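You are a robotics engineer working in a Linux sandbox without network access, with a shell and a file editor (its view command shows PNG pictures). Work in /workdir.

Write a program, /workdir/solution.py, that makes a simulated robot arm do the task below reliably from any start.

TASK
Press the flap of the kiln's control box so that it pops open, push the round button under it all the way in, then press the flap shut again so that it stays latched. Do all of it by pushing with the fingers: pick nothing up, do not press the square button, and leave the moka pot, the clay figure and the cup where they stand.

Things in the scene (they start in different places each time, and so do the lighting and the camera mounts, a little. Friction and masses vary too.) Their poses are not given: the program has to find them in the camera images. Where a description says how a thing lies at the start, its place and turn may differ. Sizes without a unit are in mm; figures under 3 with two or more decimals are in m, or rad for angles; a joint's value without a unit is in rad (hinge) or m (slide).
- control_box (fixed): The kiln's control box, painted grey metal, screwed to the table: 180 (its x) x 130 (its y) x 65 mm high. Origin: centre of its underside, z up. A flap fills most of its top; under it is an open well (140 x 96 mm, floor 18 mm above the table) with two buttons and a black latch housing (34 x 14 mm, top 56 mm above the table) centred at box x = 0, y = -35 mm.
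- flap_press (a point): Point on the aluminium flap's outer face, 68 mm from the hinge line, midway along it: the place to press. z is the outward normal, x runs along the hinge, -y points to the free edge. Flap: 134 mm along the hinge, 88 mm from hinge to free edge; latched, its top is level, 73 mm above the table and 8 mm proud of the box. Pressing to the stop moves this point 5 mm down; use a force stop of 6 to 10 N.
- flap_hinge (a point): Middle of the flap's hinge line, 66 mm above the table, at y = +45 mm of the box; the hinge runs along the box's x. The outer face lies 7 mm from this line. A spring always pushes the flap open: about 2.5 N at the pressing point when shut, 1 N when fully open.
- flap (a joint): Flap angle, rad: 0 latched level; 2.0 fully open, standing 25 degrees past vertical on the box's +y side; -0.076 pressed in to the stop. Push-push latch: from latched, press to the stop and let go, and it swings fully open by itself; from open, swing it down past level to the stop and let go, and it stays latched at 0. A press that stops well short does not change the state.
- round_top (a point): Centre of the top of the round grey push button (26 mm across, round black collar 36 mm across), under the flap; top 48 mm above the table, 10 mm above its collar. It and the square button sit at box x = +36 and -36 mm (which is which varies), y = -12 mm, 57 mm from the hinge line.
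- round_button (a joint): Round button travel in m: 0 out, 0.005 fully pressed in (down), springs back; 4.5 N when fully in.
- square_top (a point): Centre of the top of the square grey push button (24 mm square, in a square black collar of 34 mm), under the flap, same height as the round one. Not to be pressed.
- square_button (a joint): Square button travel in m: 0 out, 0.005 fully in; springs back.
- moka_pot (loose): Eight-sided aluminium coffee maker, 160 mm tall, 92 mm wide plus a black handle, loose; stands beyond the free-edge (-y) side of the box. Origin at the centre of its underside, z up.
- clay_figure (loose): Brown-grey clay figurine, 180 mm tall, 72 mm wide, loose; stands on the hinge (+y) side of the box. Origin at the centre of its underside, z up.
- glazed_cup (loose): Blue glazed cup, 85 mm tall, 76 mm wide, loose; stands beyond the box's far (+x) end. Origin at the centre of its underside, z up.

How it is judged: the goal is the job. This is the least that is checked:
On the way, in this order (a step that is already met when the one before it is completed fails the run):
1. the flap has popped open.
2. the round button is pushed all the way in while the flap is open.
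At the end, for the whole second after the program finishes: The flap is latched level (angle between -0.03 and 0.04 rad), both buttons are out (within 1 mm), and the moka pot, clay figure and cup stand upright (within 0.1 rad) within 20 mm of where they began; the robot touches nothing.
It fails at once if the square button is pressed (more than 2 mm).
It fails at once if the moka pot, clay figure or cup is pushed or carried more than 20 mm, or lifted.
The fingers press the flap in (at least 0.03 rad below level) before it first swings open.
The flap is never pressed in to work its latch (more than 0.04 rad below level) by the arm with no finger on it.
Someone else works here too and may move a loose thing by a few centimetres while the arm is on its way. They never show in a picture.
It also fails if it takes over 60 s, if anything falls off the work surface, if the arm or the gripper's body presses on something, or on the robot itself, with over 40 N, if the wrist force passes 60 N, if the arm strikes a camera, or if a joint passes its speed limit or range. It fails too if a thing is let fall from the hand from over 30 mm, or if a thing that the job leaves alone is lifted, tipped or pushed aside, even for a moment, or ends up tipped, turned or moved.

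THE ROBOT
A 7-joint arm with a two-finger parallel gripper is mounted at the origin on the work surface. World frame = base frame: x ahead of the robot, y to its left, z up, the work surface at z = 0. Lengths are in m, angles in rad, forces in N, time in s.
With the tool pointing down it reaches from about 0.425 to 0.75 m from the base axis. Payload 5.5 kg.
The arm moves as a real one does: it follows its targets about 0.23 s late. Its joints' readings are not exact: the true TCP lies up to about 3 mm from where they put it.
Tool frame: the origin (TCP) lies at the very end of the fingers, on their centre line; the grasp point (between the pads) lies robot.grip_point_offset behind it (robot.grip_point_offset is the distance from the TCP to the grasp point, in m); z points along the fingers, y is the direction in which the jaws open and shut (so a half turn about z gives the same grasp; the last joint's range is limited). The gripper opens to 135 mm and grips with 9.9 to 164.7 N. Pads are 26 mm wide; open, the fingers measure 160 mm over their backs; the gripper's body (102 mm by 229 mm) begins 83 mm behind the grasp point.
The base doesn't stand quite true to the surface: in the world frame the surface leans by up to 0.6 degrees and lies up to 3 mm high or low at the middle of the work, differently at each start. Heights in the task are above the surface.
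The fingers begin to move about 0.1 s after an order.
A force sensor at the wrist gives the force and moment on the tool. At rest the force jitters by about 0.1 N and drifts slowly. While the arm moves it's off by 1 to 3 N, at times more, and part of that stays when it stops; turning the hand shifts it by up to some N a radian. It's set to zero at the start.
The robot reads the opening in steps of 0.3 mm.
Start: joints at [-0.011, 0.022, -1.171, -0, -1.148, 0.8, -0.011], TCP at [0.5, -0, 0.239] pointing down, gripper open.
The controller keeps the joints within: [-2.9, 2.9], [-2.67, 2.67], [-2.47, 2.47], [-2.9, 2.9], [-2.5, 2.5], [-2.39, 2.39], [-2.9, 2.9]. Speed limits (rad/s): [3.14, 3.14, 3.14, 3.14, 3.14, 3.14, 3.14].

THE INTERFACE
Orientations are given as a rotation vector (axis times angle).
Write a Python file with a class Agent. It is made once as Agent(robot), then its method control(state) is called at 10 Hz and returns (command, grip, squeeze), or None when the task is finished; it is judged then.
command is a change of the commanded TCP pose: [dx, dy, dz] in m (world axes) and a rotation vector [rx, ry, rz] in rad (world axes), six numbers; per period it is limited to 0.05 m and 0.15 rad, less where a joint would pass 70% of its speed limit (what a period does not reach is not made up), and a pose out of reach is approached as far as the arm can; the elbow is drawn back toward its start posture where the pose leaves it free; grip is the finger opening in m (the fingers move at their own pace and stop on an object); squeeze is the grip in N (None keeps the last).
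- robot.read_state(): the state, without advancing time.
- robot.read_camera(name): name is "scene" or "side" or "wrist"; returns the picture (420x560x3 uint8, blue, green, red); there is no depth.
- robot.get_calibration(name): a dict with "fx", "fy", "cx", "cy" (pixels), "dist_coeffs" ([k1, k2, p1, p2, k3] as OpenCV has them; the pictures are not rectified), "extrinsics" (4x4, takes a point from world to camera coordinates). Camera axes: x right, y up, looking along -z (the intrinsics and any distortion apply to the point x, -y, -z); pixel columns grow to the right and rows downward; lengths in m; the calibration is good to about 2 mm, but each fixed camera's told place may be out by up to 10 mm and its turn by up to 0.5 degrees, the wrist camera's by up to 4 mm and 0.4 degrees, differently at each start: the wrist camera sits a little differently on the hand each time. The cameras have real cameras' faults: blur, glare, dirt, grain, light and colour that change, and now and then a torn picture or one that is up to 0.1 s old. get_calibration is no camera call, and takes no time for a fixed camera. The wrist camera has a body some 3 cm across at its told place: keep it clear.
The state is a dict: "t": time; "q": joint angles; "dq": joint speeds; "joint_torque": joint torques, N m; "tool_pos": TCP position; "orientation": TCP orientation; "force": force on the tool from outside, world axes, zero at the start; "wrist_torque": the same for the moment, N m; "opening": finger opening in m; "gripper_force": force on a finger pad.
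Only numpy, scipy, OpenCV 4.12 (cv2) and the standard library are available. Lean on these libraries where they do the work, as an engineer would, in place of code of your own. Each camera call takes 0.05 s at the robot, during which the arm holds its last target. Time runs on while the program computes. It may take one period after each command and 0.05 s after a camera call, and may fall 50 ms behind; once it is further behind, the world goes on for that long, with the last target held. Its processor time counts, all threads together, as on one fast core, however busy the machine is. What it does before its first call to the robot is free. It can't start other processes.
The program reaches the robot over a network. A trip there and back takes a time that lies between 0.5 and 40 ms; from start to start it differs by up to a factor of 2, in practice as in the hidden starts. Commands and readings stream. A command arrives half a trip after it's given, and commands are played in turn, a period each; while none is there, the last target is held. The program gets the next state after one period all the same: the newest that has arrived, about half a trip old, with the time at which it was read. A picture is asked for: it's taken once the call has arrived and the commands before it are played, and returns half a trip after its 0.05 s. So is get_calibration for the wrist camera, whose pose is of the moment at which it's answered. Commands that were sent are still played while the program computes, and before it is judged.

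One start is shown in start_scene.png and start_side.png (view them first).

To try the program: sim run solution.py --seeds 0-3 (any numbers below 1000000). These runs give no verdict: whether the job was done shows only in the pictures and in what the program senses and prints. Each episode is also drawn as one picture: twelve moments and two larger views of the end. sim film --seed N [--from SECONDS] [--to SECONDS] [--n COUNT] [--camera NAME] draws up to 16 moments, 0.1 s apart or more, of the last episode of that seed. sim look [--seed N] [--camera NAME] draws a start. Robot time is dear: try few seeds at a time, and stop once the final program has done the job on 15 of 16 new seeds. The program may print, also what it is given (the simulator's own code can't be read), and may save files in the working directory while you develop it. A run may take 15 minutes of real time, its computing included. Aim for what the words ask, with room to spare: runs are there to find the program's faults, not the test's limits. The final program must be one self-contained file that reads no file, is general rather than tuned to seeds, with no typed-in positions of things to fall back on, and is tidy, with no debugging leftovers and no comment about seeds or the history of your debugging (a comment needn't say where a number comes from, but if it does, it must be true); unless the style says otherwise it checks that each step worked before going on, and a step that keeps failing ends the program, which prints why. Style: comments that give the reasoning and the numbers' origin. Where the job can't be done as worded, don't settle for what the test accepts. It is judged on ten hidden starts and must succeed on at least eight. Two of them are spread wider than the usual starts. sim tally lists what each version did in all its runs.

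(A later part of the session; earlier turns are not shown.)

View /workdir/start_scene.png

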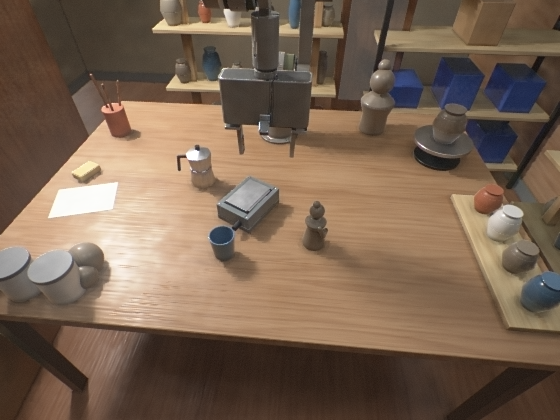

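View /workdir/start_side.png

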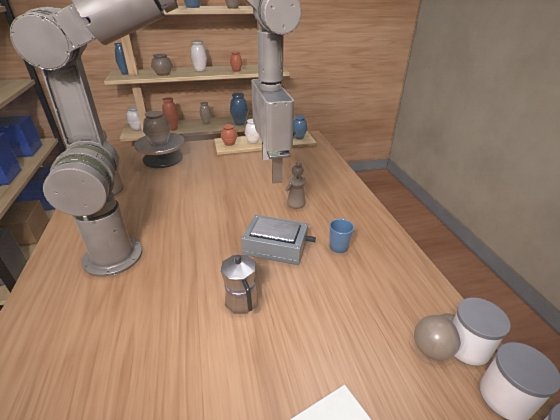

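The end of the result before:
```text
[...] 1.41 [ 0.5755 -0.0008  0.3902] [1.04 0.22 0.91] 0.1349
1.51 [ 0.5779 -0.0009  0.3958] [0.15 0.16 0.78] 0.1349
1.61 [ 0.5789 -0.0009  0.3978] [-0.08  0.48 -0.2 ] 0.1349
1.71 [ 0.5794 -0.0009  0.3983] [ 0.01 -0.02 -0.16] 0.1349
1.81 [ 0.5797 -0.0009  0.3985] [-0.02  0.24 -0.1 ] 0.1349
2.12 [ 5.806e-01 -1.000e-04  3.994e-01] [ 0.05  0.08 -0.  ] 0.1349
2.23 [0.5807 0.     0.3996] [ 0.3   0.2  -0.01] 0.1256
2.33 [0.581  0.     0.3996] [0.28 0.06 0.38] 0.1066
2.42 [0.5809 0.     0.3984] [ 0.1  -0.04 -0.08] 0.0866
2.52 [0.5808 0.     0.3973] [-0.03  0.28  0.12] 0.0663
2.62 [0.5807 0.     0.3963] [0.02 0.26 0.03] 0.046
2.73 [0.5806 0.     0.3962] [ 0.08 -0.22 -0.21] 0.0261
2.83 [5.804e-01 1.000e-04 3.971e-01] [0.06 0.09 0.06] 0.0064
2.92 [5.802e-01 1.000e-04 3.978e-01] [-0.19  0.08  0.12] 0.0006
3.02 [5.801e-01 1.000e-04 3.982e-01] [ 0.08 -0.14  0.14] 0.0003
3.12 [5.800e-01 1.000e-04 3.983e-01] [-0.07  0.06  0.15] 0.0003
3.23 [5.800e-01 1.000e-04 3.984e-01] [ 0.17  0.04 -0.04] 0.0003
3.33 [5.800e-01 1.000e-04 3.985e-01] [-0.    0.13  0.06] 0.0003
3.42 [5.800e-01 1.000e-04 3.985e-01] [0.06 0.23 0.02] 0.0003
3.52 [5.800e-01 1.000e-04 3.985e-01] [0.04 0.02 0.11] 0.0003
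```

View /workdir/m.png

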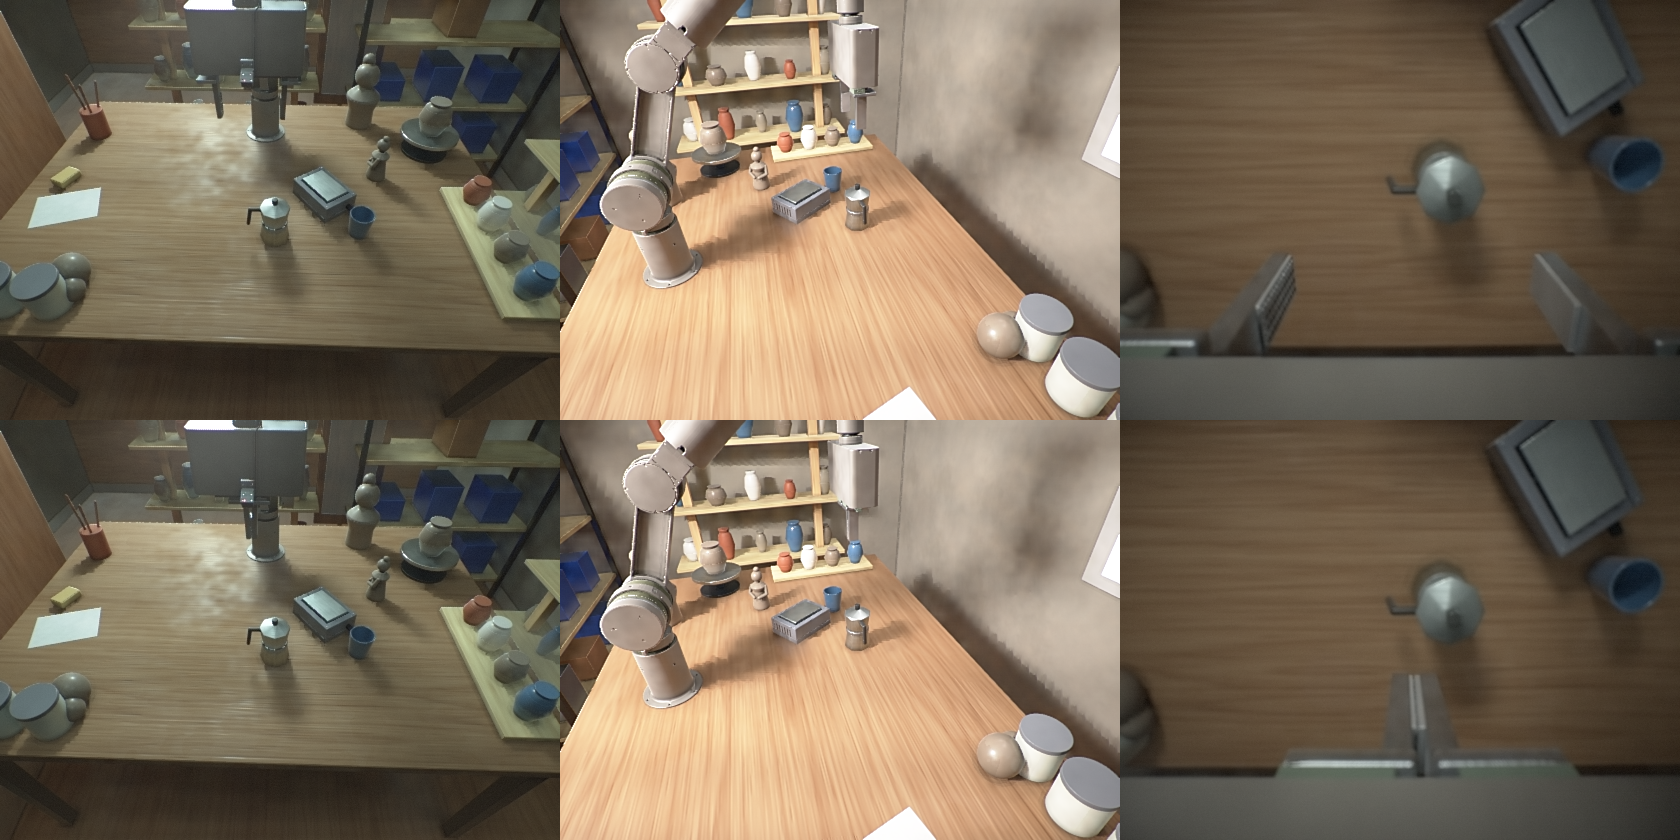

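```bash
cd /workdir; cat > vis.py <<'E'
import cv2, numpy as np
from scipy.spatial.transform import Rotation
cv2.setNumThreads(1)

def rot2(a):
    return np.array([[np.cos(a), -np.sin(a)], [np.sin(a), np.cos(a)]])

def rectangle(cx, cy, w, h, z, n=60):
    s = np.linspace(-0.46, 0.46, n); half = np.full(n, 0.5)
    pts = np.vstack([np.c_[half, s], np.c_[s, half], np.c_[-half, s], np.c_[s, -half]])
    return pts * (w, h) + (cx, cy), np.repeat(np.arange(4) * np.pi / 2, n), z

class View:
    def __init__(self, image, calib):
        self.image = np.log(image.astype(np.float32) + 12.0)
        self.K = np.array([[calib["fx"], 0, calib["cx"]], [0, calib["fy"], calib["cy"]], [0, 0, 1]])
        self.dist = np.asarray(calib["dist_coeffs"], float)
        self.T = np.diag([1., -1., -1.]) @ np.asarray(calib["extrinsics"])[:3]
    def plan(self, corner, shape, cell, z):
        H = self.T @ np.array([[cell, 0, corner[0]], [0, cell, corner[1]], [0, 0, z], [0, 0, 1]])
        mx, my = cv2.initUndistortRectifyMap(self.K, self.dist, np.linalg.inv(H), np.eye(3), shape, cv2.CV_32FC1)
        h, w = self.image.shape[:2]
        return cv2.remap(self.image, mx, my, cv2.INTER_LINEAR, borderMode=cv2.BORDER_REPLICATE), (mx > 1) & (mx < w-2) & (my > 1) & (my < h-2)
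    def edges(self, corner, shape, cell, z, soft=0.04):
        plan, seen = self.plan(corner, shape, cell, z)
        plan = cv2.GaussianBlur(plan, (0, 0), 0.8)
        g = (cv2.Scharr(plan, -1, 1, 0) + 1j * cv2.Scharr(plan, -1, 0, 1)) / 32
        f = seen * (g ** 2).mean(2) / ((np.abs(g) ** 2).mean(2) + soft ** 2)
        return np.dstack([f.real, f.imag]).astype(np.float32)

def match(view, outlines, centre, reach, yaws, cell):
    r = int(max(np.linalg.norm(p, axis=1).max() for p, _, _ in outlines) / cell) + 2
    n = np.round(np.asarray(reach) / cell).astype(int)
    total = 0
    for pts, normals, z in outlines:
        field = view.edges(centre - (n + r) * cell, tuple(int(k) for k in 2 * (n + r) + 1), cell, z)
        maps = []
        for yaw in yaws:
            ij = np.round(pts @ rot2(yaw).T / cell).astype(int) + r
            t = np.zeros((2*r+1, 2*r+1, 2), np.float32)
            a = 2 * (normals + yaw)
            np.add.at(t, (ij[:, 1], ij[:, 0]), np.c_[np.cos(a), np.sin(a)] / len(pts))
            maps.append(cv2.matchTemplate(field, t, cv2.TM_CCORR))
        total = total + np.array(maps) / len(outlines)
    return total
SHUT=[rectangle(0,0,.18,.13,.065),rectangle(0,.001,.134,.088,.073)]
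E
cat > t1.py <<'E'
from vis import *
import pickle,glob,time
from scipy import ndimage as ndi
D,L=pickle.load(open(glob.glob('data/probe*')[0],'rb'))
cal={d[0]:d[2] for d in D[:3]}
yaws=np.radians(np.arange(-90,90,4)); c=np.array([.58,0]); reach=np.array([.28,.42]); cell=.004
for s in range(24):
    o=[]
    for n in ('scene','side','wrist'):
        t=time.time();v=View(cv2.imread(f'looks/{n}_{s}.png'),cal[n])
        S=match(v,SHUT,c,reach,yaws,cell)
        k,j,i=np.unravel_index(S.argmax(),S.shape); b=S.max()
        S[:,max(0,j-15):j+15,max(0,i-15):i+15]=0
        o.append('%s %.3f %6.3f %4.0f s=%.2f 2nd %.2f'%(n,*(c-reach+np.array([i,j])*cell),np.degrees(yaws[k]),b,S.max()))
    print(s,' | '.join(o),round(time.time()-t,2))
E
python3 t1.py
```

```text
0 scene 0.572 -0.024  -10 s=0.68 2nd 0.30 | side 0.568 -0.028  -14 s=0.63 2nd 0.32 | wrist 0.576 -0.028  -10 s=0.82 2nd 0.27 0.54
1 scene 0.444  0.216   34 s=0.83 2nd 0.26 | side 0.436  0.204   34 s=0.61 2nd 0.28 | wrist 0.436  0.216   34 s=0.62 2nd 0.25 0.56
2 scene 0.576 -0.004   -2 s=0.67 2nd 0.37 | side 0.572 -0.024    2 s=0.56 2nd 0.27 | wrist 0.588 -0.032    2 s=0.74 2nd 0.36 0.54
3 scene 0.524  0.012   -6 s=0.69 2nd 0.42 | side 0.544 -0.020   -6 s=0.66 2nd 0.37 | wrist 0.532 -0.008   -2 s=0.80 2nd 0.33 0.49
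4 scene 0.540 -0.064  -26 s=0.58 2nd 0.26 | side 0.532 -0.060  -30 s=0.65 2nd 0.32 | wrist 0.520 -0.056  -26 s=0.80 2nd 0.27 0.48
5 scene 0.628 -0.024  -14 s=0.78 2nd 0.28 | side 0.624 -0.068  -10 s=0.59 2nd 0.29 | wrist 0.604 -0.028  -10 s=0.62 2nd 0.24 0.5
6 scene 0.496 -0.076   10 s=0.64 2nd 0.30 | side 0.484 -0.088    6 s=0.56 2nd 0.36 | wrist 0.488 -0.076   10 s=0.89 2nd 0.29 0.52
7 scene 0.552  0.128  -14 s=0.74 2nd 0.29 | side 0.572  0.108  -14 s=0.59 2nd 0.34 | wrist 0.556  0.104  -14 s=0.76 2nd 0.31 0.51
8 scene 0.560  0.128   14 s=0.67 2nd 0.33 | side 0.532  0.076   14 s=0.57 2nd 0.33 | wrist 0.528  0.112   18 s=0.73 2nd 0.33 0.51
9 scene 0.648 -0.136   -2 s=0.71 2nd 0.26 | side 0.616 -0.160   -2 s=0.57 2nd 0.26 | wrist 0.620 -0.136   -2 s=0.43 2nd 0.29 0.47
10 scene 0.492 -0.016  -30 s=0.64 2nd 0.30 | side 0.504 -0.028  -34 s=0.61 2nd 0.25 | wrist 0.520 -0.024  -30 s=0.87 2nd 0.28 0.57
11 scene 0.580 -0.080  -34 s=0.71 2nd 0.26 | side 0.584 -0.100  -34 s=0.52 2nd 0.28 | wrist 0.572 -0.084  -34 s=0.65 2nd 0.24 0.55
12 scene 0.484  0.072  -14 s=0.70 2nd 0.29 | side 0.460  0.020   -6 s=0.68 2nd 0.33 | wrist 0.468  0.040  -10 s=0.86 2nd 0.33 0.54
13 scene 0.668  0.036  -30 s=0.56 2nd 0.28 | side 0.640 -0.012  -34 s=0.60 2nd 0.29 | wrist 0.656  0.032  -34 s=0.60 2nd 0.33 0.54
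14 scene 0.440 -0.144   22 s=0.65 2nd 0.34 | side 0.456 -0.164   22 s=0.78 2nd 0.29 | wrist 0.468 -0.160   26 s=0.83 2nd 0.30 0.5
15 scene 0.480  0.156  -26 s=0.64 2nd 0.30 | side 0.460  0.132  -26 s=0.51 2nd 0.31 | wrist 0.472  0.152  -22 s=0.79 2nd 0.26 0.53
16 scene 0.564  0.036  -26 s=0.75 2nd 0.22 | side 0.580  0.036  -26 s=0.56 2nd 0.27 | wrist 0.568  0.020  -22 s=0.83 2nd 0.29 0.54
17 scene 0.528 -0.004   -6 s=0.67 2nd 0.27 | side 0.516  0.008   -6 s=0.68 2nd 0.39 | wrist 0.512 -0.004   -6 s=0.89 2nd 0.31 0.56
18 scene 0.544  0.084  -26 s=0.68 2nd 0.28 | side 0.520  0.072  -22 s=0.54 2nd 0.33 | wrist 0.536  0.072  -22 s=0.85 2nd 0.28 0.56
19 scene 0.496  0.144  -14 s=0.60 2nd 0.31 | side 0.496  0.096  -22 s=0.52 2nd 0.32 | wrist 0.476  0.136  -14 s=0.84 2nd 0.31 0.5
20 scene 0.604 -0.080  -22 s=0.68 2nd 0.31 | side 0.616 -0.104  -26 s=0.64 2nd 0.35 | wrist 0.612 -0.084  -22 s=0.69 2nd 0.32 0.54
21 scene 0.524 -0.056  -10 s=0.55 2nd 0.22 | side 0.520 -0.080  -14 s=0.73 2nd 0.30 | wrist 0.528 -0.048  -14 s=0.81 2nd 0.29 0.5
22 scene 0.584 -0.048   10 s=0.73 2nd 0.33 | side 0.572 -0.116   10 s=0.66 2nd 0.33 | wrist 0.572 -0.068   14 s=0.86 2nd 0.32 0.47
23 scene 0.604  0.092    2 s=0.67 2nd 0.32 | side 0.588  0.072    2 s=0.63 2nd 0.42 | wrist 0.568  0.080    6 s=0.84 2nd 0.30 0.49
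```

```bash
cd /workdir; cat > v1.py <<'E'
from vis import *
from scipy import ndimage
def circle(cx, cy, d, z, n=240):
    a=np.linspace(0,2*np.pi,n,endpoint=False)
    return np.c_[cx+d/2*np.cos(a),cy+d/2*np.sin(a)],a,z
class Agent:
    def __init__(self, robot):
        self.robot=robot; self.state=robot.read_state()
        self.target=np.array(self.state['tool_pos']); self.turn=Rotation.from_rotvec(self.state['orientation'])
        self.script=self.job()
    def control(self,state):
        self.state=state
        c=next(self.script,None)
        return None if c is None else (c,0.0,20.0)
    def step(self,pos,turn=None):
        turn=self.turn if turn is None else turn
        c=np.r_[pos-self.target,(turn*self.turn.inv()).as_rotvec()]
        self.target,self.turn=np.array(pos),turn
        return c
    def wait(self,t):
        for _ in range(round(t/0.1)): yield np.zeros(6)
    def move(self,pos,speed=0.15,turn=None):
        p0,r0=self.target,self.turn
        rv=np.zeros(3) if turn is None else (turn*r0.inv()).as_rotvec()
        n=int(np.ceil(max(np.linalg.norm(pos-p0)/speed,np.linalg.norm(rv)/0.8,0.3)/0.1))
        for k in range(1,n+1):
            s=0.5-0.5*np.cos(np.pi*k/n)
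            yield self.step(p0+s*(pos-p0),Rotation.from_rotvec(s*rv)*r0)
    def look(self,n):
        return View(self.robot.read_camera(n),self.robot.get_calibration(n))
    def at(self,x,y,z): return np.r_[self.centre+rot2(self.yaw)@(x,y),z]
    def force(self,n=4):
        f=[]
        for _ in range(n):
            yield np.zeros(6); f.append(self.state['force'])
        return np.mean(f,0)
    def press(self,zero,F,floor):
        ok=0
        while ok<4 and self.target[2]>floor:
            f=(self.state['force']-zero)[2]
            ok=ok+1 if f>F-1 else 0
            yield self.step(self.target-[0,0,np.clip((F-f)*0.0001,-0.0005,0.0005)])
    def job(self):
        yaws=np.radians(np.arange(-88,90,4)); c=np.array([.58,0]); reach=np.array([.28,.42]); cell=.004
        S=match(self.look('scene'),SHUT,c,reach,yaws,cell)
        k,j,i=np.unravel_index(S.argmax(),S.shape); self.centre=c-reach+np.array([i,j])*cell; self.yaw=yaws[k]
        print(self.centre,self.yaw,S.max())
        T=lambda:Rotation.from_euler('z',self.yaw+np.pi/2)*Rotation.from_euler('y',np.pi)
        yield from self.move(self.at(0,.045,.23),turn=T())
        yield from self.wait(.6)
        yaws=self.yaw+np.radians(np.arange(-8,8.1,1)); reach=np.array([.045,.045]); cell=.0015
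        S=match(self.look('wrist'),SHUT,self.centre,reach,yaws,cell)
        k,j,i=np.unravel_index(S.argmax(),S.shape); self.centre=self.centre-reach+np.array([i,j])*cell; self.yaw=yaws[k]
        print(self.centre,self.yaw,S.max())
        yield from self.move(self.at(0,.045,.15),turn=T()); yield from self.wait(.6); self.look('wrist')
        yield from self.move(self.at(0,-.023,.085)); yield from self.wait(.5)
        zero=yield from self.force()
        yield from self.press(zero,8,.05)
        z=self.state['tool_pos'][2]
        yield from self.move(self.at(0,-.023,z+.018),.03); yield from self.wait(.8)
        yield from self.move(self.at(0,-.07,z+.03),.06); yield from self.wait(1.0); self.look('wrist')
        yield from self.move(self.at(0,.005,.115)); yield from self.wait(.6); self.look('wrist'); self.look('wrist'); self.look('scene'); self.look('side')
E
cat > logwrap.txt <<'E'

import pickle as _pk
_Inner = Agent
class _Tap:
    def __init__(s, r): s.r=r; s.D=[]; s.grip_point_offset=r.grip_point_offset; s.t=0
    def read_state(s): return s.r.read_state()
    def read_camera(s,n):
        im=s.r.read_camera(n); s.D.append([n,im,None,s.t]); return im
    def get_calibration(s,n):
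        c=s.r.get_calibration(n)
        if s.D: s.D[-1][2]=c
        return c
class Agent:
    def __init__(s, r): s.tap=_Tap(r); s.a=_Inner(s.tap); s.L=[]
    def control(s, st):
        s.tap.t=st['t']; s.L.append(dict(st,target=s.a.target.copy()))
        o=s.a.control(st)
        if o is None:
            n=f'data/run_{int(s.tap.D[0][1].sum())}.pkl'; print(n)
            _pk.dump((s.tap.D,s.L,getattr(s.a,'centre',None),getattr(s.a,'yaw',None)),open(n,'wb'))
        return o
E
(cat vis.py; tail -n +2 v1.py; cat logwrap.txt) > dev.py; sim run dev.py --seeds 1-1
```

```text
seed 1: ran (17.32 s, 0.42 s of it while the program computed)
  peaks (forces smoothed over 0.04 s; joint_speed as a share of its limit): {'wrist_N': 17.63, 'joint_speed': 0.29}
  printed:
    [0.444 0.216] 0.6283185307179586 0.8375368
    [0.438  0.2235] 0.6283185307179586 0.82949173
    data/run_63026768.pkl
seed 1 drawn, picture: /workdir/pics/film_2_1.png
1 run
```

```bash
cd /workdir; cat > show.py <<'E'
import cv2,numpy as np,pickle,sys
from vis import rot2
np.set_printoptions(suppress=True,linewidth=200)
D,L,c,yaw=pickle.load(open(sys.argv[1],'rb'))
I=[d[1] for d in D]; I+=[0*I[0]]*(-len(I)%3)
cv2.imwrite('m.png',np.vstack([np.hstack(I[k:k+3]) for k in range(0,len(I),3)]))
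b=lambda p:(np.r_[(p[:2]-c)@rot2(yaw),p[2]]*1000).round(1)
for s in L:
  if float(sys.argv[2])<=s['t']<=float(sys.argv[3]): print('%.2f'%s['t'],b(s['target']),b(s['tool_pos']),np.r_[s['force'][:2]@rot2(yaw),s['force'][2]].round(1))
print(L[-1]['q'].round(2))
E
python3 show.py data/run_63026768.pkl 6 18
```

View /workdir/m.png

```text
6.03 [ -0. -23.  85.] [  0.8 -13.6  95.2] [0.7 0.9 0. ]
6.13 [ -0. -23.  85.] [  0.5 -19.   89.8] [ 1.5  1.7 -0.6]
6.23 [ -0. -23.  85.] [  0.4 -21.4  87.4] [ 1.2  2.3 -0.2]
6.33 [ -0. -23.  85.] [  0.4 -22.4  86.4] [ 1.   2.3 -0.2]
6.43 [ -0. -23.  85.] [  0.4 -22.7  86. ] [1.3 2.3 0.2]
6.53 [ -0. -23.  85.] [  0.4 -22.8  85.8] [ 1.1  2.2 -0.1]
6.63 [ -0. -23.  85.] [  0.4 -22.9  85.7] [ 1.2  2.1 -0. ]
6.73 [ -0. -23.  85.] [  0.5 -23.   85.6] [0.9 2.1 0.2]
6.83 [ -0. -23.  85.] [  0.5 -23.   85.5] [ 1.1  2.1 -0.1]
6.93 [ -0.  -23.   84.5] [  0.5 -23.   85.5] [ 1.1  2.3 -0. ]
7.03 [ -0. -23.  84.] [  0.5 -23.   85.4] [1.3 2.1 0. ]
7.13 [ -0.  -23.   83.5] [  0.4 -23.   85.1] [1.1 2.3 0.3]
7.23 [ -0. -23.  83.] [  0.2 -23.   84.7] [ 1.   2.  -0.1]
7.33 [ -0.  -23.   82.5] [ -0.  -22.9  84.3] [1.  2.2 0.1]
7.43 [ -0. -23.  82.] [ -0.2 -22.9  83.9] [0.3 2.2 0.3]
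7.53 [ -0.  -23.   81.5] [  0.5 -23.1  83.5] [ 1.1  2.1 -0.1]
7.63 [ -0. -23.  81.] [  0.5 -23.   83. ] [1.5 2.1 0.2]
7.73 [ -0.  -23.   80.5] [  0.2 -23.   82. ] [1.  2.1 0.3]
7.83 [ -0. -23.  80.] [  0.2 -23.   81.5] [1.  2.2 0.2]
7.93 [ -0.  -23.   79.5] [  0.3 -23.   81.1] [1.1 2.  0.3]
8.03 [ -0. -23.  79.] [  0.3 -23.   80.6] [1.1 2.1 0.1]
8.13 [ -0.  -23.   78.5] [  0.3 -23.   80.2] [1.2 2.1 0.1]
8.23 [ -0. -23.  78.] [  0.3 -23.   79.7] [ 1.2  2.2 -0. ]
8.33 [ -0.  -23.   77.5] [  0.3 -23.   79.2] [1.  2.  0.2]
8.43 [ -0. -23.  77.] [  0.3 -23.   78.7] [1.2 2.2 0. ]
8.53 [ -0.  -23.   76.5] [  0.3 -23.   78.2] [1.  2.2 0.2]
8.63 [ -0. -23.  76.] [  0.3 -23.   77.7] [1.  2.3 0.2]
8.73 [ -0.  -23.   75.5] [  0.3 -23.   77.2] [ 1.1  2.  -0. ]
8.83 [ -0. -23.  75.] [  0.3 -23.   76.7] [1.  2.1 0.2]
8.93 [ -0.  -23.   74.5] [  0.3 -23.   76.2] [ 0.9  2.2 -0. ]
9.03 [ -0. -23.  74.] [  0.3 -23.   75.7] [ 1.   1.9 -0. ]
9.13 [ -0.  -23.   73.5] [  0.3 -23.   75.2] [1.  2.2 0.1]
9.23 [ -0. -23.  73.] [  0.3 -23.   74.7] [1.2 2.1 0.3]
9.33 [ -0.  -23.   72.5] [  0.3 -23.   74.2] [1.1 2.1 0.2]
9.43 [ -0. -23.  72.] [  0.3 -23.   73.7] [1.2 2.1 0.1]
9.53 [ -0.  -23.   71.5] [  0.3 -23.   73.2] [1.  2.2 0. ]
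9.63 [ -0. -23.  71.] [  0.3 -23.   72.7] [1.2 2.1 0. ]
9.73 [ -0.  -23.   70.5] [  0.3 -23.   72.4] [0.6 1.5 2.8]
9.83 [ -0. -23.  70.] [  0.3 -23.1  71.9] [0.2 0.3 2.9]
9.93 [ -0.  -23.   69.5] [  0.3 -23.1  71.3] [ 0.3 -0.1  2.8]
10.03 [ -0. -23.  69.] [  0.4 -23.1  70.8] [ 0.1 -0.4  2.8]
10.13 [ -0.  -23.   68.5] [  0.3 -23.2  70.3] [0.8 3.  3.3]
10.23 [ -0. -23.  68.] [  0.3 -23.2  69.8] [0.7 2.2 3.4]
10.33 [ -0.  -23.   67.6] [  0.3 -23.2  69.3] [0.7 1.4 3.1]
10.43 [ -0.  -23.   67.1] [  0.3 -23.2  68.8] [0.6 0.9 3.6]
10.53 [ -0.  -23.   66.6] [  0.3 -23.3  68.3] [0.6 0.3 3.4]
10.63 [ -0.  -23.   66.2] [  0.3 -23.3  68.1] [-0.7  0.3 10.2]
10.73 [ -0.  -23.   66.4] [  0.3 -23.3  68.1] [-1.7  0.4 15.2]
10.83 [ -0.  -23.   66.9] [  0.3 -23.3  68. ] [-2.4  0.4 17.1]
10.93 [ -0.  -23.   67.4] [  0.3 -23.3  68. ] [-2.5  0.5 17.3]
11.03 [ -0.  -23.   67.9] [  0.3 -23.3  68. ] [-2.3  0.5 17.4]
11.13 [ -0.  -23.   68.8] [  0.3 -23.3  68. ] [-2.4  0.5 17.5]
11.23 [ -0.  -23.   71.3] [  0.3 -23.3  68. ] [-2.4  0.4 17.3]
11.33 [ -0. -23.  75.] [  0.3 -23.3  68. ] [-2.4  0.5 17.3]
11.43 [ -0. -23.  79.] [  0.3 -23.3  68. ] [-2.4  0.6 17.1]
11.53 [ -0.  -23.   82.6] [  1.2 -23.4  68.9] [-1.2  2.   1.6]
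11.63 [ -0.  -23.   85.1] [  1.6 -23.5  72.4] [1.4 3.2 1.5]
11.73 [ -0. -23.  86.] [  1.  -23.4  76.4] [2.2 2.3 1.4]
11.83 [ -0. -23.  86.] [  0.3 -23.2  80.3] [1.5 2.9 1.6]
11.93 [ -0. -23.  86.] [  0.2 -23.2  83.2] [1.3 2.9 1.4]
12.03 [ -0. -23.  86.] [  0.2 -23.2  84.9] [1.2 3.  1.1]
12.13 [ -0. -23.  86.] [  0.3 -23.2  85.7] [0.9 3.3 0.9]
12.23 [ -0. -23.  86.] [  0.3 -23.2  86.1] [1.  3.5 1.1]
12.33 [ -0. -23.  86.] [  0.3 -23.2  86.4] [0.9 3.2 1.1]
12.43 [ -0. -23.  86.] [  0.3 -23.2  86.5] [0.9 3.2 1.1]
12.53 [ -0. -23.  86.] [  0.3 -23.2  86.5] [0.9 3.5 1. ]
12.63 [ -0.  -24.4  86.4] [  0.3 -23.2  86.6] [1.  3.4 1.3]
12.73 [ -0.  -28.5  87.4] [  0.3 -23.5  86.8] [0.8 3.5 1.2]
12.83 [ -0.  -34.7  89. ] [  0.4 -25.2  87.6] [1.2 3.6 0.8]
12.93 [ -0.  -42.4  91. ] [  0.5 -28.7  89.3] [1.6 3.4 1.1]
13.03 [  0.  -50.6  93.1] [  0.7 -34.2  92. ] [0.9 3.3 1.2]
13.13 [  0.  -58.3  95. ] [  0.5 -40.9  94. ] [1.8 3.5 1.8]
13.23 [  0.  -64.5  96.6] [ -0.5 -48.1  94.9] [1.9 2.6 1.2]
13.33 [  0.  -68.6  97.7] [ -1.1 -55.1  95.7] [ 1.4  1.9 -0.1]
13.43 [  0. -70.  98.] [ -0.4 -61.5  96.8] [ 0.9  1.9 -0. ]
13.53 [  0. -70.  98.] [ -0.2 -65.9  97.7] [ 1.   2.  -0.1]
13.63 [  0. -70.  98.] [ -0.1 -68.3  98.2] [ 1.   1.7 -0.2]
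13.73 [  0. -70.  98.] [  0.  -69.4  98.4] [ 1.1  2.1 -0. ]
13.83 [  0. -70.  98.] [  0.1 -69.8  98.5] [ 1.2  1.9 -0.2]
13.93 [  0. -70.  98.] [  0.2 -70.   98.5] [ 1.1  2.3 -0. ]
14.03 [  0. -70.  98.] [  0.2 -70.1  98.6] [ 1.3  2.3 -0.2]
14.13 [  0. -70.  98.] [  0.2 -70.1  98.6] [ 1.1  2.3 -0.1]
14.23 [  0. -70.  98.] [  0.2 -70.2  98.6] [ 1.2  2.2 -0.1]
14.33 [  0. -70.  98.] [  0.3 -70.2  98.6] [ 1.   2.  -0.1]
14.43 [  0. -70.  98.] [  0.3 -70.2  98.6] [ 1.1  2.2 -0.2]
14.62 [  0.  -65.   99.2] [  0.3 -70.2  98.6] [ 1.1  2.3 -0.2]
14.72 [  0.  -51.3 102.3] [  0.3 -70.2  98.6] [ 0.8  1.6 -0. ]
14.82 [  0.  -32.5 106.5] [  1.3 -66.8  98.7] [ 1.1  0.4 -1.7]
14.92 [ -0.  -13.8 110.8] [  3.4 -55.8 102.2] [ 1.3  1.2 -0.3]
15.02 [ -0.   -0.  113.9] [  4.  -39.7 107.1] [0.5 1.5 0.4]
15.12 [ -0.   5. 115.] [  3.8 -23.3 110.9] [1.  2.8 0.1]
15.22 [ -0.   5. 115.] [  3.  -10.2 113.6] [ 0.6  3.3 -0.5]
15.32 [ -0.   5. 115.] [  1.8  -2.3 114.9] [ 1.3  3.  -0.5]
15.42 [ -0.   5. 115.] [  1.1   1.4 115.4] [1.2 2.  0.4]
15.52 [ -0.   5. 115.] [  0.7   2.9 115.5] [1.2 2.2 0.1]
15.62 [ -0.   5. 115.] [  0.4   3.5 115.5] [ 1.   2.  -0.1]
15.72 [ -0.   5. 115.] [  0.3   3.8 115.6] [ 1.2  2.  -0.1]
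[ 0.47 -0.02 -1.46  0.   -1.11  0.58 -1.73]
```

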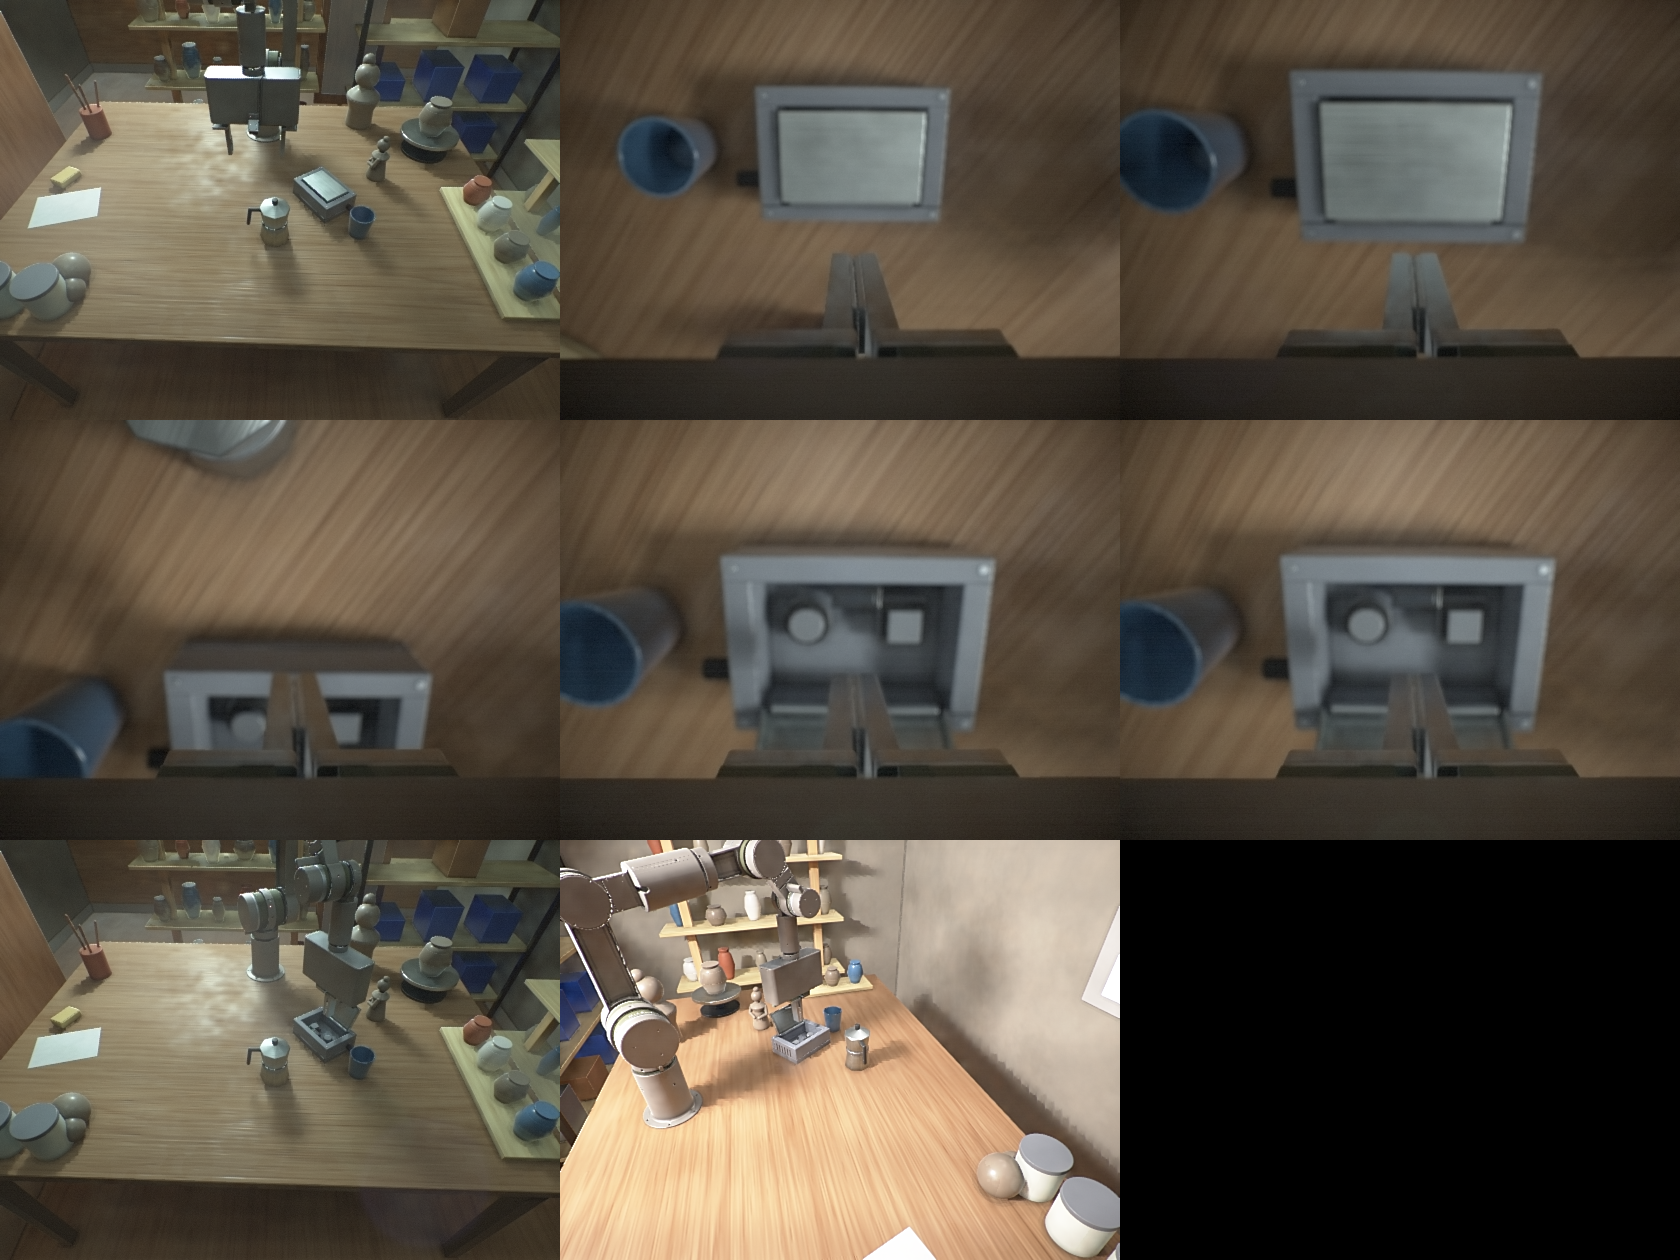

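```bash
cd /workdir; cat > solution.py <<'E'
"""Pop the kiln control box's flap, push the round button, latch the flap again.

The shut fingers serve as one upright pusher, 26 mm by 25 mm. The box and its
buttons are found by matching their known outlines to edges in the pictures;
heights are then found by touch, and every press ends on a force stop.

The loose things are avoided by construction, which still holds if someone
shifts one a few centimetres: the hand crosses the table above all of them,
comes down only over the box and its open flap, and keeps its long side along
the hinge, where the only neighbour is the cup, which it passes over.

Lengths are in m, angles in rad, forces in N. "Box frame" is the task's.
"""
import cv2
import numpy as np
from scipy import ndimage
from scipy.spatial.transform import Rotation

cv2.setNumThreads(1)  # all threads' time is charged, so more of them gain nothing

PERIOD = 0.1

# Geometry in the box frame, from the task description.
BOX_SIZE, BOX_TOP = (0.180, 0.130), 0.065
FLAP_WIDTH, FLAP_LENGTH, FLAP_FACE = 0.134, 0.088, 0.007
HINGE_Y, HINGE_Z = 0.045, 0.066
FLAP_TOP = HINGE_Z + FLAP_FACE
OPEN_ANGLE, STOP_ANGLE = 2.0, -0.076
PRESS_RADIUS = 0.068
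PRESS_Y = HINGE_Y - PRESS_RADIUS
BUTTON_X, BUTTON_Y, BUTTON_TOP, BUTTON_TRAVEL = 0.036, -0.012, 0.048, 0.005
ROUND_SIZE, SQUARE_SIZE = 0.026, 0.024
FINGER_HALF = 0.013  # half a pad's width
# Below level the flap bears on the fingertip's edge that is nearest the hinge.
FLAP_STOP = FLAP_TOP + STOP_ANGLE * (PRESS_RADIUS - FINGER_HALF)

CRUISE_Z = 0.230     # 50 mm over the tallest loose thing, the clay figure
OVER_FLAP_Z = 0.172  # 26 mm over the open flap's upper edge

# The region searched: the arm's stated reach ahead of it, with some to spare.
SEARCH_CENTRE, SEARCH_REACH = np.array([0.56, 0.0]), (0.26, 0.42)

FLAP_SPRING = 2.5    # given, at the pressing point with the flap shut
FLAP_FORCE = 7.0     # low in the advised 6 to 10 N, since the arm stops late
BUTTON_FORCE = 7.5   # 3 N over what the button's spring gives when fully in
TOUCH_FORCE = 1.2    # half the flap's spring, ten times the sensor's jitter
BUMP_FORCE = 20.0    # far over the sensor's error in motion, a third of the limit
SQUEEZE = 20.0       # just holds the fingers together
# Meeting the flap's stop at 5 mm/s was measured to give 17 N, hence the creep.
SEEK_SPEED, CREEP_SPEED = 0.005, 0.0012

# Outline scores run up to 1. Measured in trial pictures: the box scores about
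# 0.5 or more when in full view, anything else about 0.4 at most.
BOX_SCORE = 0.45
BUTTON_SCORE, BUTTON_LEAD = 0.35, 0.10


class Failure(Exception):
    """A step did not work; the message says why."""


# --------------------------------------------------------------------- vision

def rot2(angle):
    c, s = np.cos(angle), np.sin(angle)
    return np.array([[c, -s], [s, c]])


def rectangle(size, z, y=0.0, n=60):
    """A level outline as (points, directions of their normals, height)."""
    s = np.linspace(-0.46, 0.46, n)  # blur leaves the corners no direction
    half = np.full(n, 0.5)
    unit = np.vstack([np.c_[half, s], np.c_[s, half], np.c_[-half, s], np.c_[s, -half]])
    return unit * size + (0.0, y), np.repeat(np.arange(4) * np.pi / 2, n), z


def circle(diameter, z, n=240):
    a = np.linspace(0.0, 2 * np.pi, n, endpoint=False)
    return diameter / 2 * np.c_[np.cos(a), np.sin(a)], a, z


SHUT_BOX = [rectangle(BOX_SIZE, BOX_TOP),
            rectangle((FLAP_WIDTH, FLAP_LENGTH), FLAP_TOP, HINGE_Y - FLAP_LENGTH / 2)]


class View:
    """One picture with its calibration."""

    def __init__(self, image, calib):
        # In the logarithm an edge is as strong in dim light as in bright;
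        # the offset keeps the grain of near-black pixels down.
        self.image = np.log(image.astype(np.float32) + 12.0)
        self.K = np.array([[calib["fx"], 0, calib["cx"]], [0, calib["fy"], calib["cy"]], [0, 0, 1]])
        self.dist = np.asarray(calib["dist_coeffs"], float)
        self.to_camera = np.diag([1.0, -1.0, -1.0]) @ np.asarray(calib["extrinsics"])[:3]

    def edges(self, corner, size, cell, z, faint):
        """Edge directions in a plan view of the plane at height z.

        Angles are doubled, so that it does not matter which side of an edge is
        the brighter. The length saturates for gradients over `faint` (per
        cell), so that a whole outline counts for more than one glaring edge.
        """
        to_ray = self.to_camera @ np.array(
            [[cell, 0, corner[0]], [0, cell, corner[1]], [0, 0, z], [0, 0, 1]])
        u, v = cv2.initUndistortRectifyMap(
            self.K, self.dist, np.linalg.inv(to_ray), np.eye(3), size, cv2.CV_32FC1)
        rows, cols = self.image.shape[:2]
        seen = (u > 1) & (u < cols - 2) & (v > 1) & (v < rows - 2)
        plan = cv2.remap(self.image, u, v, cv2.INTER_LINEAR, borderMode=cv2.BORDER_REPLICATE)
        plan = cv2.GaussianBlur(plan, (0, 0), 0.8)
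        grad = (cv2.Scharr(plan, -1, 1, 0) + 1j * cv2.Scharr(plan, -1, 0, 1)) / 32
        field = seen * (grad ** 2).mean(2) / ((np.abs(grad) ** 2).mean(2) + faint ** 2)
        return np.dstack([field.real, field.imag]).astype(np.float32)


class Search:
    """A grid of poses (x, y, yaw) within `reach` of `centre`, to try outlines at."""

    def __init__(self, centre, reach, yaws, cell, faint):
        self.half = np.round(np.broadcast_to(reach, 2) / cell).astype(int)
        self.corner = centre - self.half * cell
        self.yaws, self.cell, self.faint = yaws, cell, faint

    def scores(self, view, outlines):
        """Mean agreement of the picture's edges with the outlines, as [yaw, y, x]."""
        return np.mean([self.outline_scores(view, *outline) for outline in outlines], axis=0)

    def outline_scores(self, view, points, normals, z):
        pad = int(np.linalg.norm(points, axis=1).max() / self.cell) + 2
        size = tuple(int(n) for n in 2 * (self.half + pad) + 1)
        field = view.edges(self.corner - pad * self.cell, size, self.cell, z, self.faint)
        maps = []
        for yaw in self.yaws:
            col, row = (np.round(points @ rot2(yaw).T / self.cell).astype(int) + pad).T
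            doubled = 2 * (normals + yaw)
            template = np.zeros((2 * pad + 1, 2 * pad + 1, 2), np.float32)
            np.add.at(template, (row, col), np.c_[np.cos(doubled), np.sin(doubled)] / len(points))
            maps.append(cv2.matchTemplate(field, template, cv2.TM_CCORR))
        return maps

    def best(self, scores):
        """The best pose as (xy, yaw, score)."""
        k, row, col = np.unravel_index(scores.argmax(), scores.shape)
        return self.corner + self.cell * np.array([col, row]), self.yaws[k], float(scores.max())


def find_box_roughly(views):
    """(xy, yaw, score) of the box anywhere in reach, from several cameras.

    The outline is the same after a half turn. The task calls +x the box's far
    end, so only yaws that point it away from the robot are tried.
    """
    search = Search(SEARCH_CENTRE, SEARCH_REACH, np.radians(np.arange(-88, 89, 4)), 0.004, 0.04)
    # The cameras disagree by up to 20 mm (10 mm, and 0.5 degrees at over 1 m),
    # so each one's peaks are widened by 12 mm and a yaw step before averaging.
    return search.best(np.mean(
        [ndimage.maximum_filter(search.scores(view, SHUT_BOX), (3, 7, 7)) for view in views], axis=0))


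def find_box_near(view, centre, yaw, reach, yaw_reach, cell):
    """(xy, yaw) of the shut box near a guess, or None."""
    search = Search(centre, reach, yaw + np.linspace(-yaw_reach, yaw_reach, 13), cell, 0.04)
    xy, yaw, score = search.best(search.scores(view, SHUT_BOX))
    return (xy, yaw) if score > BOX_SCORE else None


def read_button(view, top, yaw):
    """("round" | "square" | "unclear" | "hidden", xy) for a button expected at `top`."""
    # Grey on black is a strong edge; a higher `faint` shuts out the flap's brushing.
    search = Search(top[:2], 0.006, [yaw], 0.001, 0.08)
    round_xy, _, as_round = search.best(search.scores(view, [circle(ROUND_SIZE, top[2])]))
    square_xy, _, as_square = search.best(search.scores(view, [rectangle(SQUARE_SIZE, top[2])]))
    if max(as_round, as_square) < BUTTON_SCORE:
        return "hidden", None
    if abs(as_round - as_square) < BUTTON_LEAD:
        return "unclear", None
    return ("round", round_xy) if as_round > as_square else ("square", square_xy)


# ------------------------------------------------------------------- geometry

def behind_flap(angle):
    """Box-frame (y, z) of the TCP when the fingers hold the flap at `angle`.

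    Past vertical the flap's free edge leans on the side of the fingers, which
    rise with it so that nothing has to slide. From vertical down, their lower
    edge bears on its face, well inside the free edge at first, and drifts
    outward so that they end centred on the pressing point.
    """
    overlap = 0.026
    if angle >= np.pi / 2:
        radius, drop = FLAP_LENGTH, overlap
    else:
        radius = np.interp(angle, [0, np.pi / 2], [PRESS_RADIUS + FINGER_HALF, FLAP_LENGTH - overlap])
        drop = 0.0
    y, z = (HINGE_Y, HINGE_Z) + rot2(-angle) @ (-radius, FLAP_FACE)
    return y + FINGER_HALF, z - drop


def ease(duration):
    """Shares of a way, one per period, that start and end gently."""
    n = int(np.ceil(duration / PERIOD))
    return 0.5 - 0.5 * np.cos(np.pi * np.arange(1, n + 1) / n)


class Agent:
    """The job is a generator that yields one command per control period."""

    def __init__(self, robot):
        self.robot = robot
        self.state = robot.read_state()
        # The commanded pose: the sum of the commands given so far.
        self.target = np.array(self.state["tool_pos"])
        self.turn = Rotation.from_rotvec(self.state["orientation"])
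        # The box's pose; `level` is the table's height under it, found by touch.
        self.centre, self.yaw, self.level = None, None, 0.0
        self.camera_side = -1  # the wrist camera's side of the fingers, along box y
        self.script = self.job()

    def control(self, state):
        self.state = state
        command = next(self.script, None)
        return None if command is None else (command, 0.0, SQUEEZE)

    # ----------------------------------------------------------------- motion

    def at(self, x, y, z):
        """A box-frame point in the world."""
        return np.r_[self.centre + rot2(self.yaw) @ (x, y), self.level + z]

    def hand_turn(self):
        """Fingers down, and the hand's long side along the hinge, clear of the open flap."""
        return Rotation.from_euler("yz", [np.pi, self.yaw - self.camera_side * np.pi / 2])

    def step(self, pos, turn=None):
        turn = self.turn if turn is None else turn
        command = np.r_[pos - self.target, (turn * self.turn.inv()).as_rotvec()]
        self.target, self.turn = pos, turn
        return command

    def hold(self, duration):
        """Keep still; returns the mean upward force meanwhile."""
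        forces = []
        for _ in range(round(duration / PERIOD)):
            yield np.zeros(6)
            forces.append(self.state["force"][2])
        return np.mean(forces)

    def follow(self, poses):
        """Play (position, turn) poses, giving up if the hand runs into something."""
        limit = np.linalg.norm(self.state["force"]) + BUMP_FORCE
        for pos, turn in poses:
            if np.linalg.norm(self.state["force"]) > limit:
                raise Failure("the hand ran into something")
            yield self.step(pos, turn)

    def move(self, pos, speed=0.12, turn=None):
        """A straight move at a mean `speed`; turns peak at 40% of the joints' speed limit."""
        start, start_turn = self.target, self.turn
        swing = np.zeros(3) if turn is None else (turn * start_turn.inv()).as_rotvec()
        duration = max(np.linalg.norm(pos - start) / speed, np.linalg.norm(swing) / 0.8, 0.4)
        yield from self.follow((start + s * (pos - start), Rotation.from_rotvec(s * swing) * start_turn)
                               for s in ease(duration))

    def go(self, pos, speed=0.12, turn=None):
        """Move, let the arm catch up (it is 0.23 s late), and check that it arrived."""
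        for _ in range(3):
            yield from self.move(pos, speed, turn)
            yield from self.hold(0.4)
            for _ in range(8):
                yield from self.hold(PERIOD)
                if np.linalg.norm(self.state["tool_pos"] - pos) < 0.0025:
                    return
            # The controller drops what it cannot follow: start anew from where the arm is.
            self.target = np.array(self.state["tool_pos"])
            turn, self.turn = self.turn, Rotation.from_rotvec(self.state["orientation"])
        raise Failure(f"the arm cannot reach {np.round(pos, 3)}")

    def rise_to(self, z, speed=0.12):
        yield from self.move(np.r_[self.target[:2], self.level + z], speed)

    def press(self, stop_force, lowest, preload=0.0):
        """Push down until `stop_force` lasts; returns the TCP's height, or None at `lowest`.

        The sensor's offset changes with every move, so it is zeroed here, at
        rest, allowing for a `preload` that the fingers already carry.
        """
        zero = (yield from self.hold(0.3)) - preload
        while self.target[2] > self.level + lowest:
            force = self.state["force"][2] - zero
            if force < stop_force:
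                speed = CREEP_SPEED if force > TOUCH_FORCE else SEEK_SPEED
                yield self.step(self.target - (0, 0, speed * PERIOD))
            elif (yield from self.hold(0.3)) - zero > stop_force - 0.5:
                return self.state["tool_pos"][2] - self.level
        return None

    # ---------------------------------------------------------------- looking

    def look(self, camera):
        return View(self.robot.read_camera(camera), self.robot.get_calibration(camera))

    def confirmed(self, read, alike):
        """A wrist-camera reading that two pictures agree on (one may be torn), or None."""
        earlier = []
        for _ in range(6):
            reading = read(self.look("wrist"))
            if reading is not None:
                if any(alike(reading, other) for other in earlier):
                    return reading
                earlier.append(reading)
            yield from self.hold(PERIOD)
        return None

    def refine_box(self, reach, yaw_reach, cell):
        """Correct the box's pose with the wrist camera; False if it is not seen."""
        found = yield from self.confirmed(
            lambda view: find_box_near(view, self.centre, self.yaw, reach, yaw_reach, cell),
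            lambda a, b: np.linalg.norm(a[0] - b[0]) < 1.5 * cell)
        if found is not None:
            self.centre, self.yaw = found
        return found is not None

    def read_well(self, view):
        """("open", the round button's xy), ("shut", the box's xy), or None if unsure."""
        buttons = dict(read_button(view, self.at(x, BUTTON_Y, BUTTON_TOP), self.yaw)
                       for x in (-BUTTON_X, BUTTON_X))
        # The wrong button ruins the job, so both must be recognised, one of each.
        if set(buttons) == {"round", "square"}:
            return "open", buttons["round"]
        if set(buttons) == {"hidden"} and find_box_near(view, self.centre, self.yaw, 0.008, 0.03, 0.002):
            return "shut", self.centre
        return None

    def inspect(self):
        """Look at the well from close by, from where the fingers hide neither button."""
        yield from self.go(self.at(0, BUTTON_Y - self.camera_side * 0.015, 0.115))
        seen = yield from self.confirmed(
            self.read_well, lambda a, b: a[0] == b[0] and np.linalg.norm(a[1] - b[1]) < 0.002)
        # Glare or dirt can spoil one spot of the picture: shift the buttons off it.
        for x in (0.025, -0.025):
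            if seen is None:
                yield from self.go(self.at(x, BUTTON_Y - self.camera_side * 0.005, 0.105))
                seen = yield from self.confirmed(
                    self.read_well, lambda a, b: a[0] == b[0] and np.linalg.norm(a[1] - b[1]) < 0.002)
        if seen is None:
            raise Failure("the pictures show neither the shut flap nor the two buttons clearly")
        return seen

    # ------------------------------------------------------------------ steps

    def locate_box(self):
        for _ in range(3):
            self.centre, self.yaw, score = find_box_roughly([self.look("scene"), self.look("side")])
            if score < 0.8 * BOX_SCORE:  # lenient, as the wrist camera has the last word
                yield from self.hold(0.3)
                continue
            # The camera sees the well best from the free-edge side. That turns the last
            # joint by 90 degrees plus the box's yaw less its bearing; if this nears the
            # joint's 166 degrees, the hand is turned the other way round.
            bearing = np.arctan2(self.centre[1], self.centre[0])
            self.camera_side = -1 if self.yaw - bearing < np.radians(55) else 1
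            view_y = -self.camera_side * 0.045  # puts the box mid-picture, above the fingers
            yield from self.go(self.at(0, view_y, CRUISE_Z), 0.15, self.hand_turn())
            if (yield from self.refine_box(0.054, np.radians(15), 0.003)):
                yield from self.go(self.at(0, view_y, OVER_FLAP_Z), turn=self.hand_turn())
                if (yield from self.refine_box(0.009, np.radians(3), 0.0015)):
                    return
                yield from self.rise_to(CRUISE_Z)
        raise Failure("the control box was not found")

    def let_go(self):
        """Lift off the flap and step out past its free edge, so that it is free to swing."""
        yield from self.rise_to(FLAP_TOP + 0.014, 0.025)
        clear_y = HINGE_Y - FLAP_LENGTH - FINGER_HALF - 0.012
        yield from self.move(self.at(0, clear_y, FLAP_TOP + 0.030), 0.06)
        yield from self.hold(1.0)

    def open_flap(self):
        """Pop the flap; returns where the round button is."""
        for attempt in range(3):
            # Table height, its lean and the TCP's error add up to about 8 mm.
            yield from self.go(self.at(0, PRESS_Y, FLAP_TOP + 0.012), 0.08, self.hand_turn())
            stop = yield from self.press(FLAP_FORCE + 1.5 * attempt, FLAP_STOP - 0.012)
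            if stop is None:
                raise Failure("the fingers felt no stop where the flap should be")
            self.level += stop - FLAP_STOP
            yield from self.let_go()
            flap, button = yield from self.inspect()
            if flap == "open":
                return button
        raise Failure("the flap does not pop open")

    def push_button(self, button):
        bottom = BUTTON_TOP - BUTTON_TRAVEL
        for attempt in range(3):
            # Line up above the box's rim, then enter the well straight down.
            yield from self.go(np.r_[button, self.level + BOX_TOP + 0.015])
            yield from self.go(np.r_[button, self.level + BUTTON_TOP + 0.005], 0.04)
            stop = yield from self.press(BUTTON_FORCE + 1.5 * attempt, bottom - 0.005)
            yield from self.rise_to(BOX_TOP + 0.015, 0.05)
            # More force than the spring has, at the right depth, is the button's end stop.
            if stop is not None and abs(stop - bottom) < BUTTON_TRAVEL / 2:
                return
            flap, button = yield from self.inspect()
            if flap != "open":
                break
        raise Failure("the round button does not go all the way in")

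    def shut_flap(self):
        open_y, open_z = behind_flap(OPEN_ANGLE)
        entry_y = open_y + 0.012  # twice what the wrist camera's told pose can be out by here
        for attempt in range(3):
            yield from self.rise_to(OVER_FLAP_Z)
            yield from self.go(self.at(0, entry_y, OVER_FLAP_Z))
            yield from self.move(self.at(0, entry_y, open_z), 0.08)
            yield from self.move(self.at(0, open_y, open_z), 0.03)
            yield from self.follow((self.at(0, *behind_flap(OPEN_ANGLE * (1 - s))), None)
                                   for s in ease(3.5))
            yield from self.hold(0.5)
            # The latch works only near the stop, whose height is known from opening.
            stop = yield from self.press(FLAP_FORCE + 1.5 * attempt, FLAP_STOP - 0.004, FLAP_SPRING)
            yield from self.let_go()
            flap, _ = yield from self.inspect()
            if flap == "shut":
                return
        raise Failure("the flap does not stay latched")

    def job(self):
        try:
            yield from self.locate_box()
            button = yield from self.open_flap()
            yield from self.push_button(button)
            yield from self.shut_flap()
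            print("Done: flap opened, round button pushed in, flap latched again.")
        except Failure as why:
            print(f"Stopped: {why}.")
            # Straight up is the way that is surely free.
            start = self.target
            for s in ease(2.0):
                yield self.step(start + (0, 0, s * (CRUISE_Z - start[2])))
            yield from self.hold(0.5)
E
python3 - <<'E'
import re
s=open('/workdir/solution.py').read()
a=s.index('        yield from self.go(self.at(0, BUTTON_Y - self.camera_side * 0.015'); b=s.index('    # ------------------------------------------------------------------ steps')
s=s[:a]+'''        for x in (0.0, 0.025, -0.025):  # a sidestep gets a button out of glare or dirt
            yield from self.go(self.at(x, BUTTON_Y - self.camera_side * 0.015, FLAP_TOP + 0.040))
            seen = yield from self.confirmed(
                self.read_well, lambda a, b: a[0] == b[0] and np.linalg.norm(a[1] - b[1]) < 0.002)
            if seen is not None:
                return seen
        raise Failure("the pictures show neither the shut flap nor the two buttons clearly")

'''+s[b:]
s=s.replace('''            # The latch works only near the stop, whose height is known from opening.
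            stop = yield from self.press(FLAP_FORCE + 1.5 * attempt, FLAP_STOP - 0.004''','''            yield from self.press(FLAP_FORCE + 1.5 * attempt, FLAP_STOP - 0.004''')
open('/workdir/solution.py','w').write(s)
E
cat > t2.py <<'E'
import pickle,sys,time
from solution import *
import solution
ob=Search.best
def b(s,sc):
    r=ob(s,sc); print('   ',(r[0]*1000).round(1),round(np.degrees(r[1]),1),round(r[2],2),end=''); return r
Search.best=b
D,L,c,yaw=pickle.load(open(sys.argv[1],'rb'))
for n,im,cal,t in D:
    if n!='wrist': continue
    v=View(im,cal); print('%.1f'%t,end='');t0=time.time()
    find_box_near(v,c,yaw,.009,np.radians(3),.0015)
    print([read_button(v,np.r_[c+rot2(yaw)@(x,BUTTON_Y),.048],yaw)[0] for x in (-.036,.036)],round(time.time()-t0,2))
E
python3 t2.py data/run_63026768.pkl
```

```text
3.8    [438.  223.5] 35.5 0.83    [409.9 196.6] 36.0 0.0    [412.9 198.6] 36.0 0.0    [479.2 235. ] 36.0 0.0    [471.2 230. ] 36.0 0.0['hidden', 'hidden'] 0.09
5.2    [438. 222.] 35.5 0.85    [411.9 196.6] 36.0 0.0    [414.9 197.6] 36.0 0.0    [472.2 231. ] 36.0 0.01    [477.2 233. ] 36.0 0.01['hidden', 'hidden'] 0.08
14.4    [436.5 222. ] 35.0 0.2    [413.9 190.6] 36.0 0.45    [413.9 191.6] 36.0 0.53    [474.2 232. ] 36.0 0.47    [474.2 232. ] 36.0 0.31['unclear', 'round'] 0.1
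15.7    [441. 219.] 35.0 0.63    [415.9 192.6] 36.0 0.56    [415.9 192.6] 36.0 0.74    [474.2 233. ] 36.0 0.66    [474.2 233. ] 36.0 0.38['square', 'round'] 0.09
15.7    [441. 219.] 35.0 0.64    [415.9 191.6] 36.0 0.55    [415.9 192.6] 36.0 0.74    [474.2 233. ] 36.0 0.65    [474.2 233. ] 36.0 0.37['square', 'round'] 0.09
```

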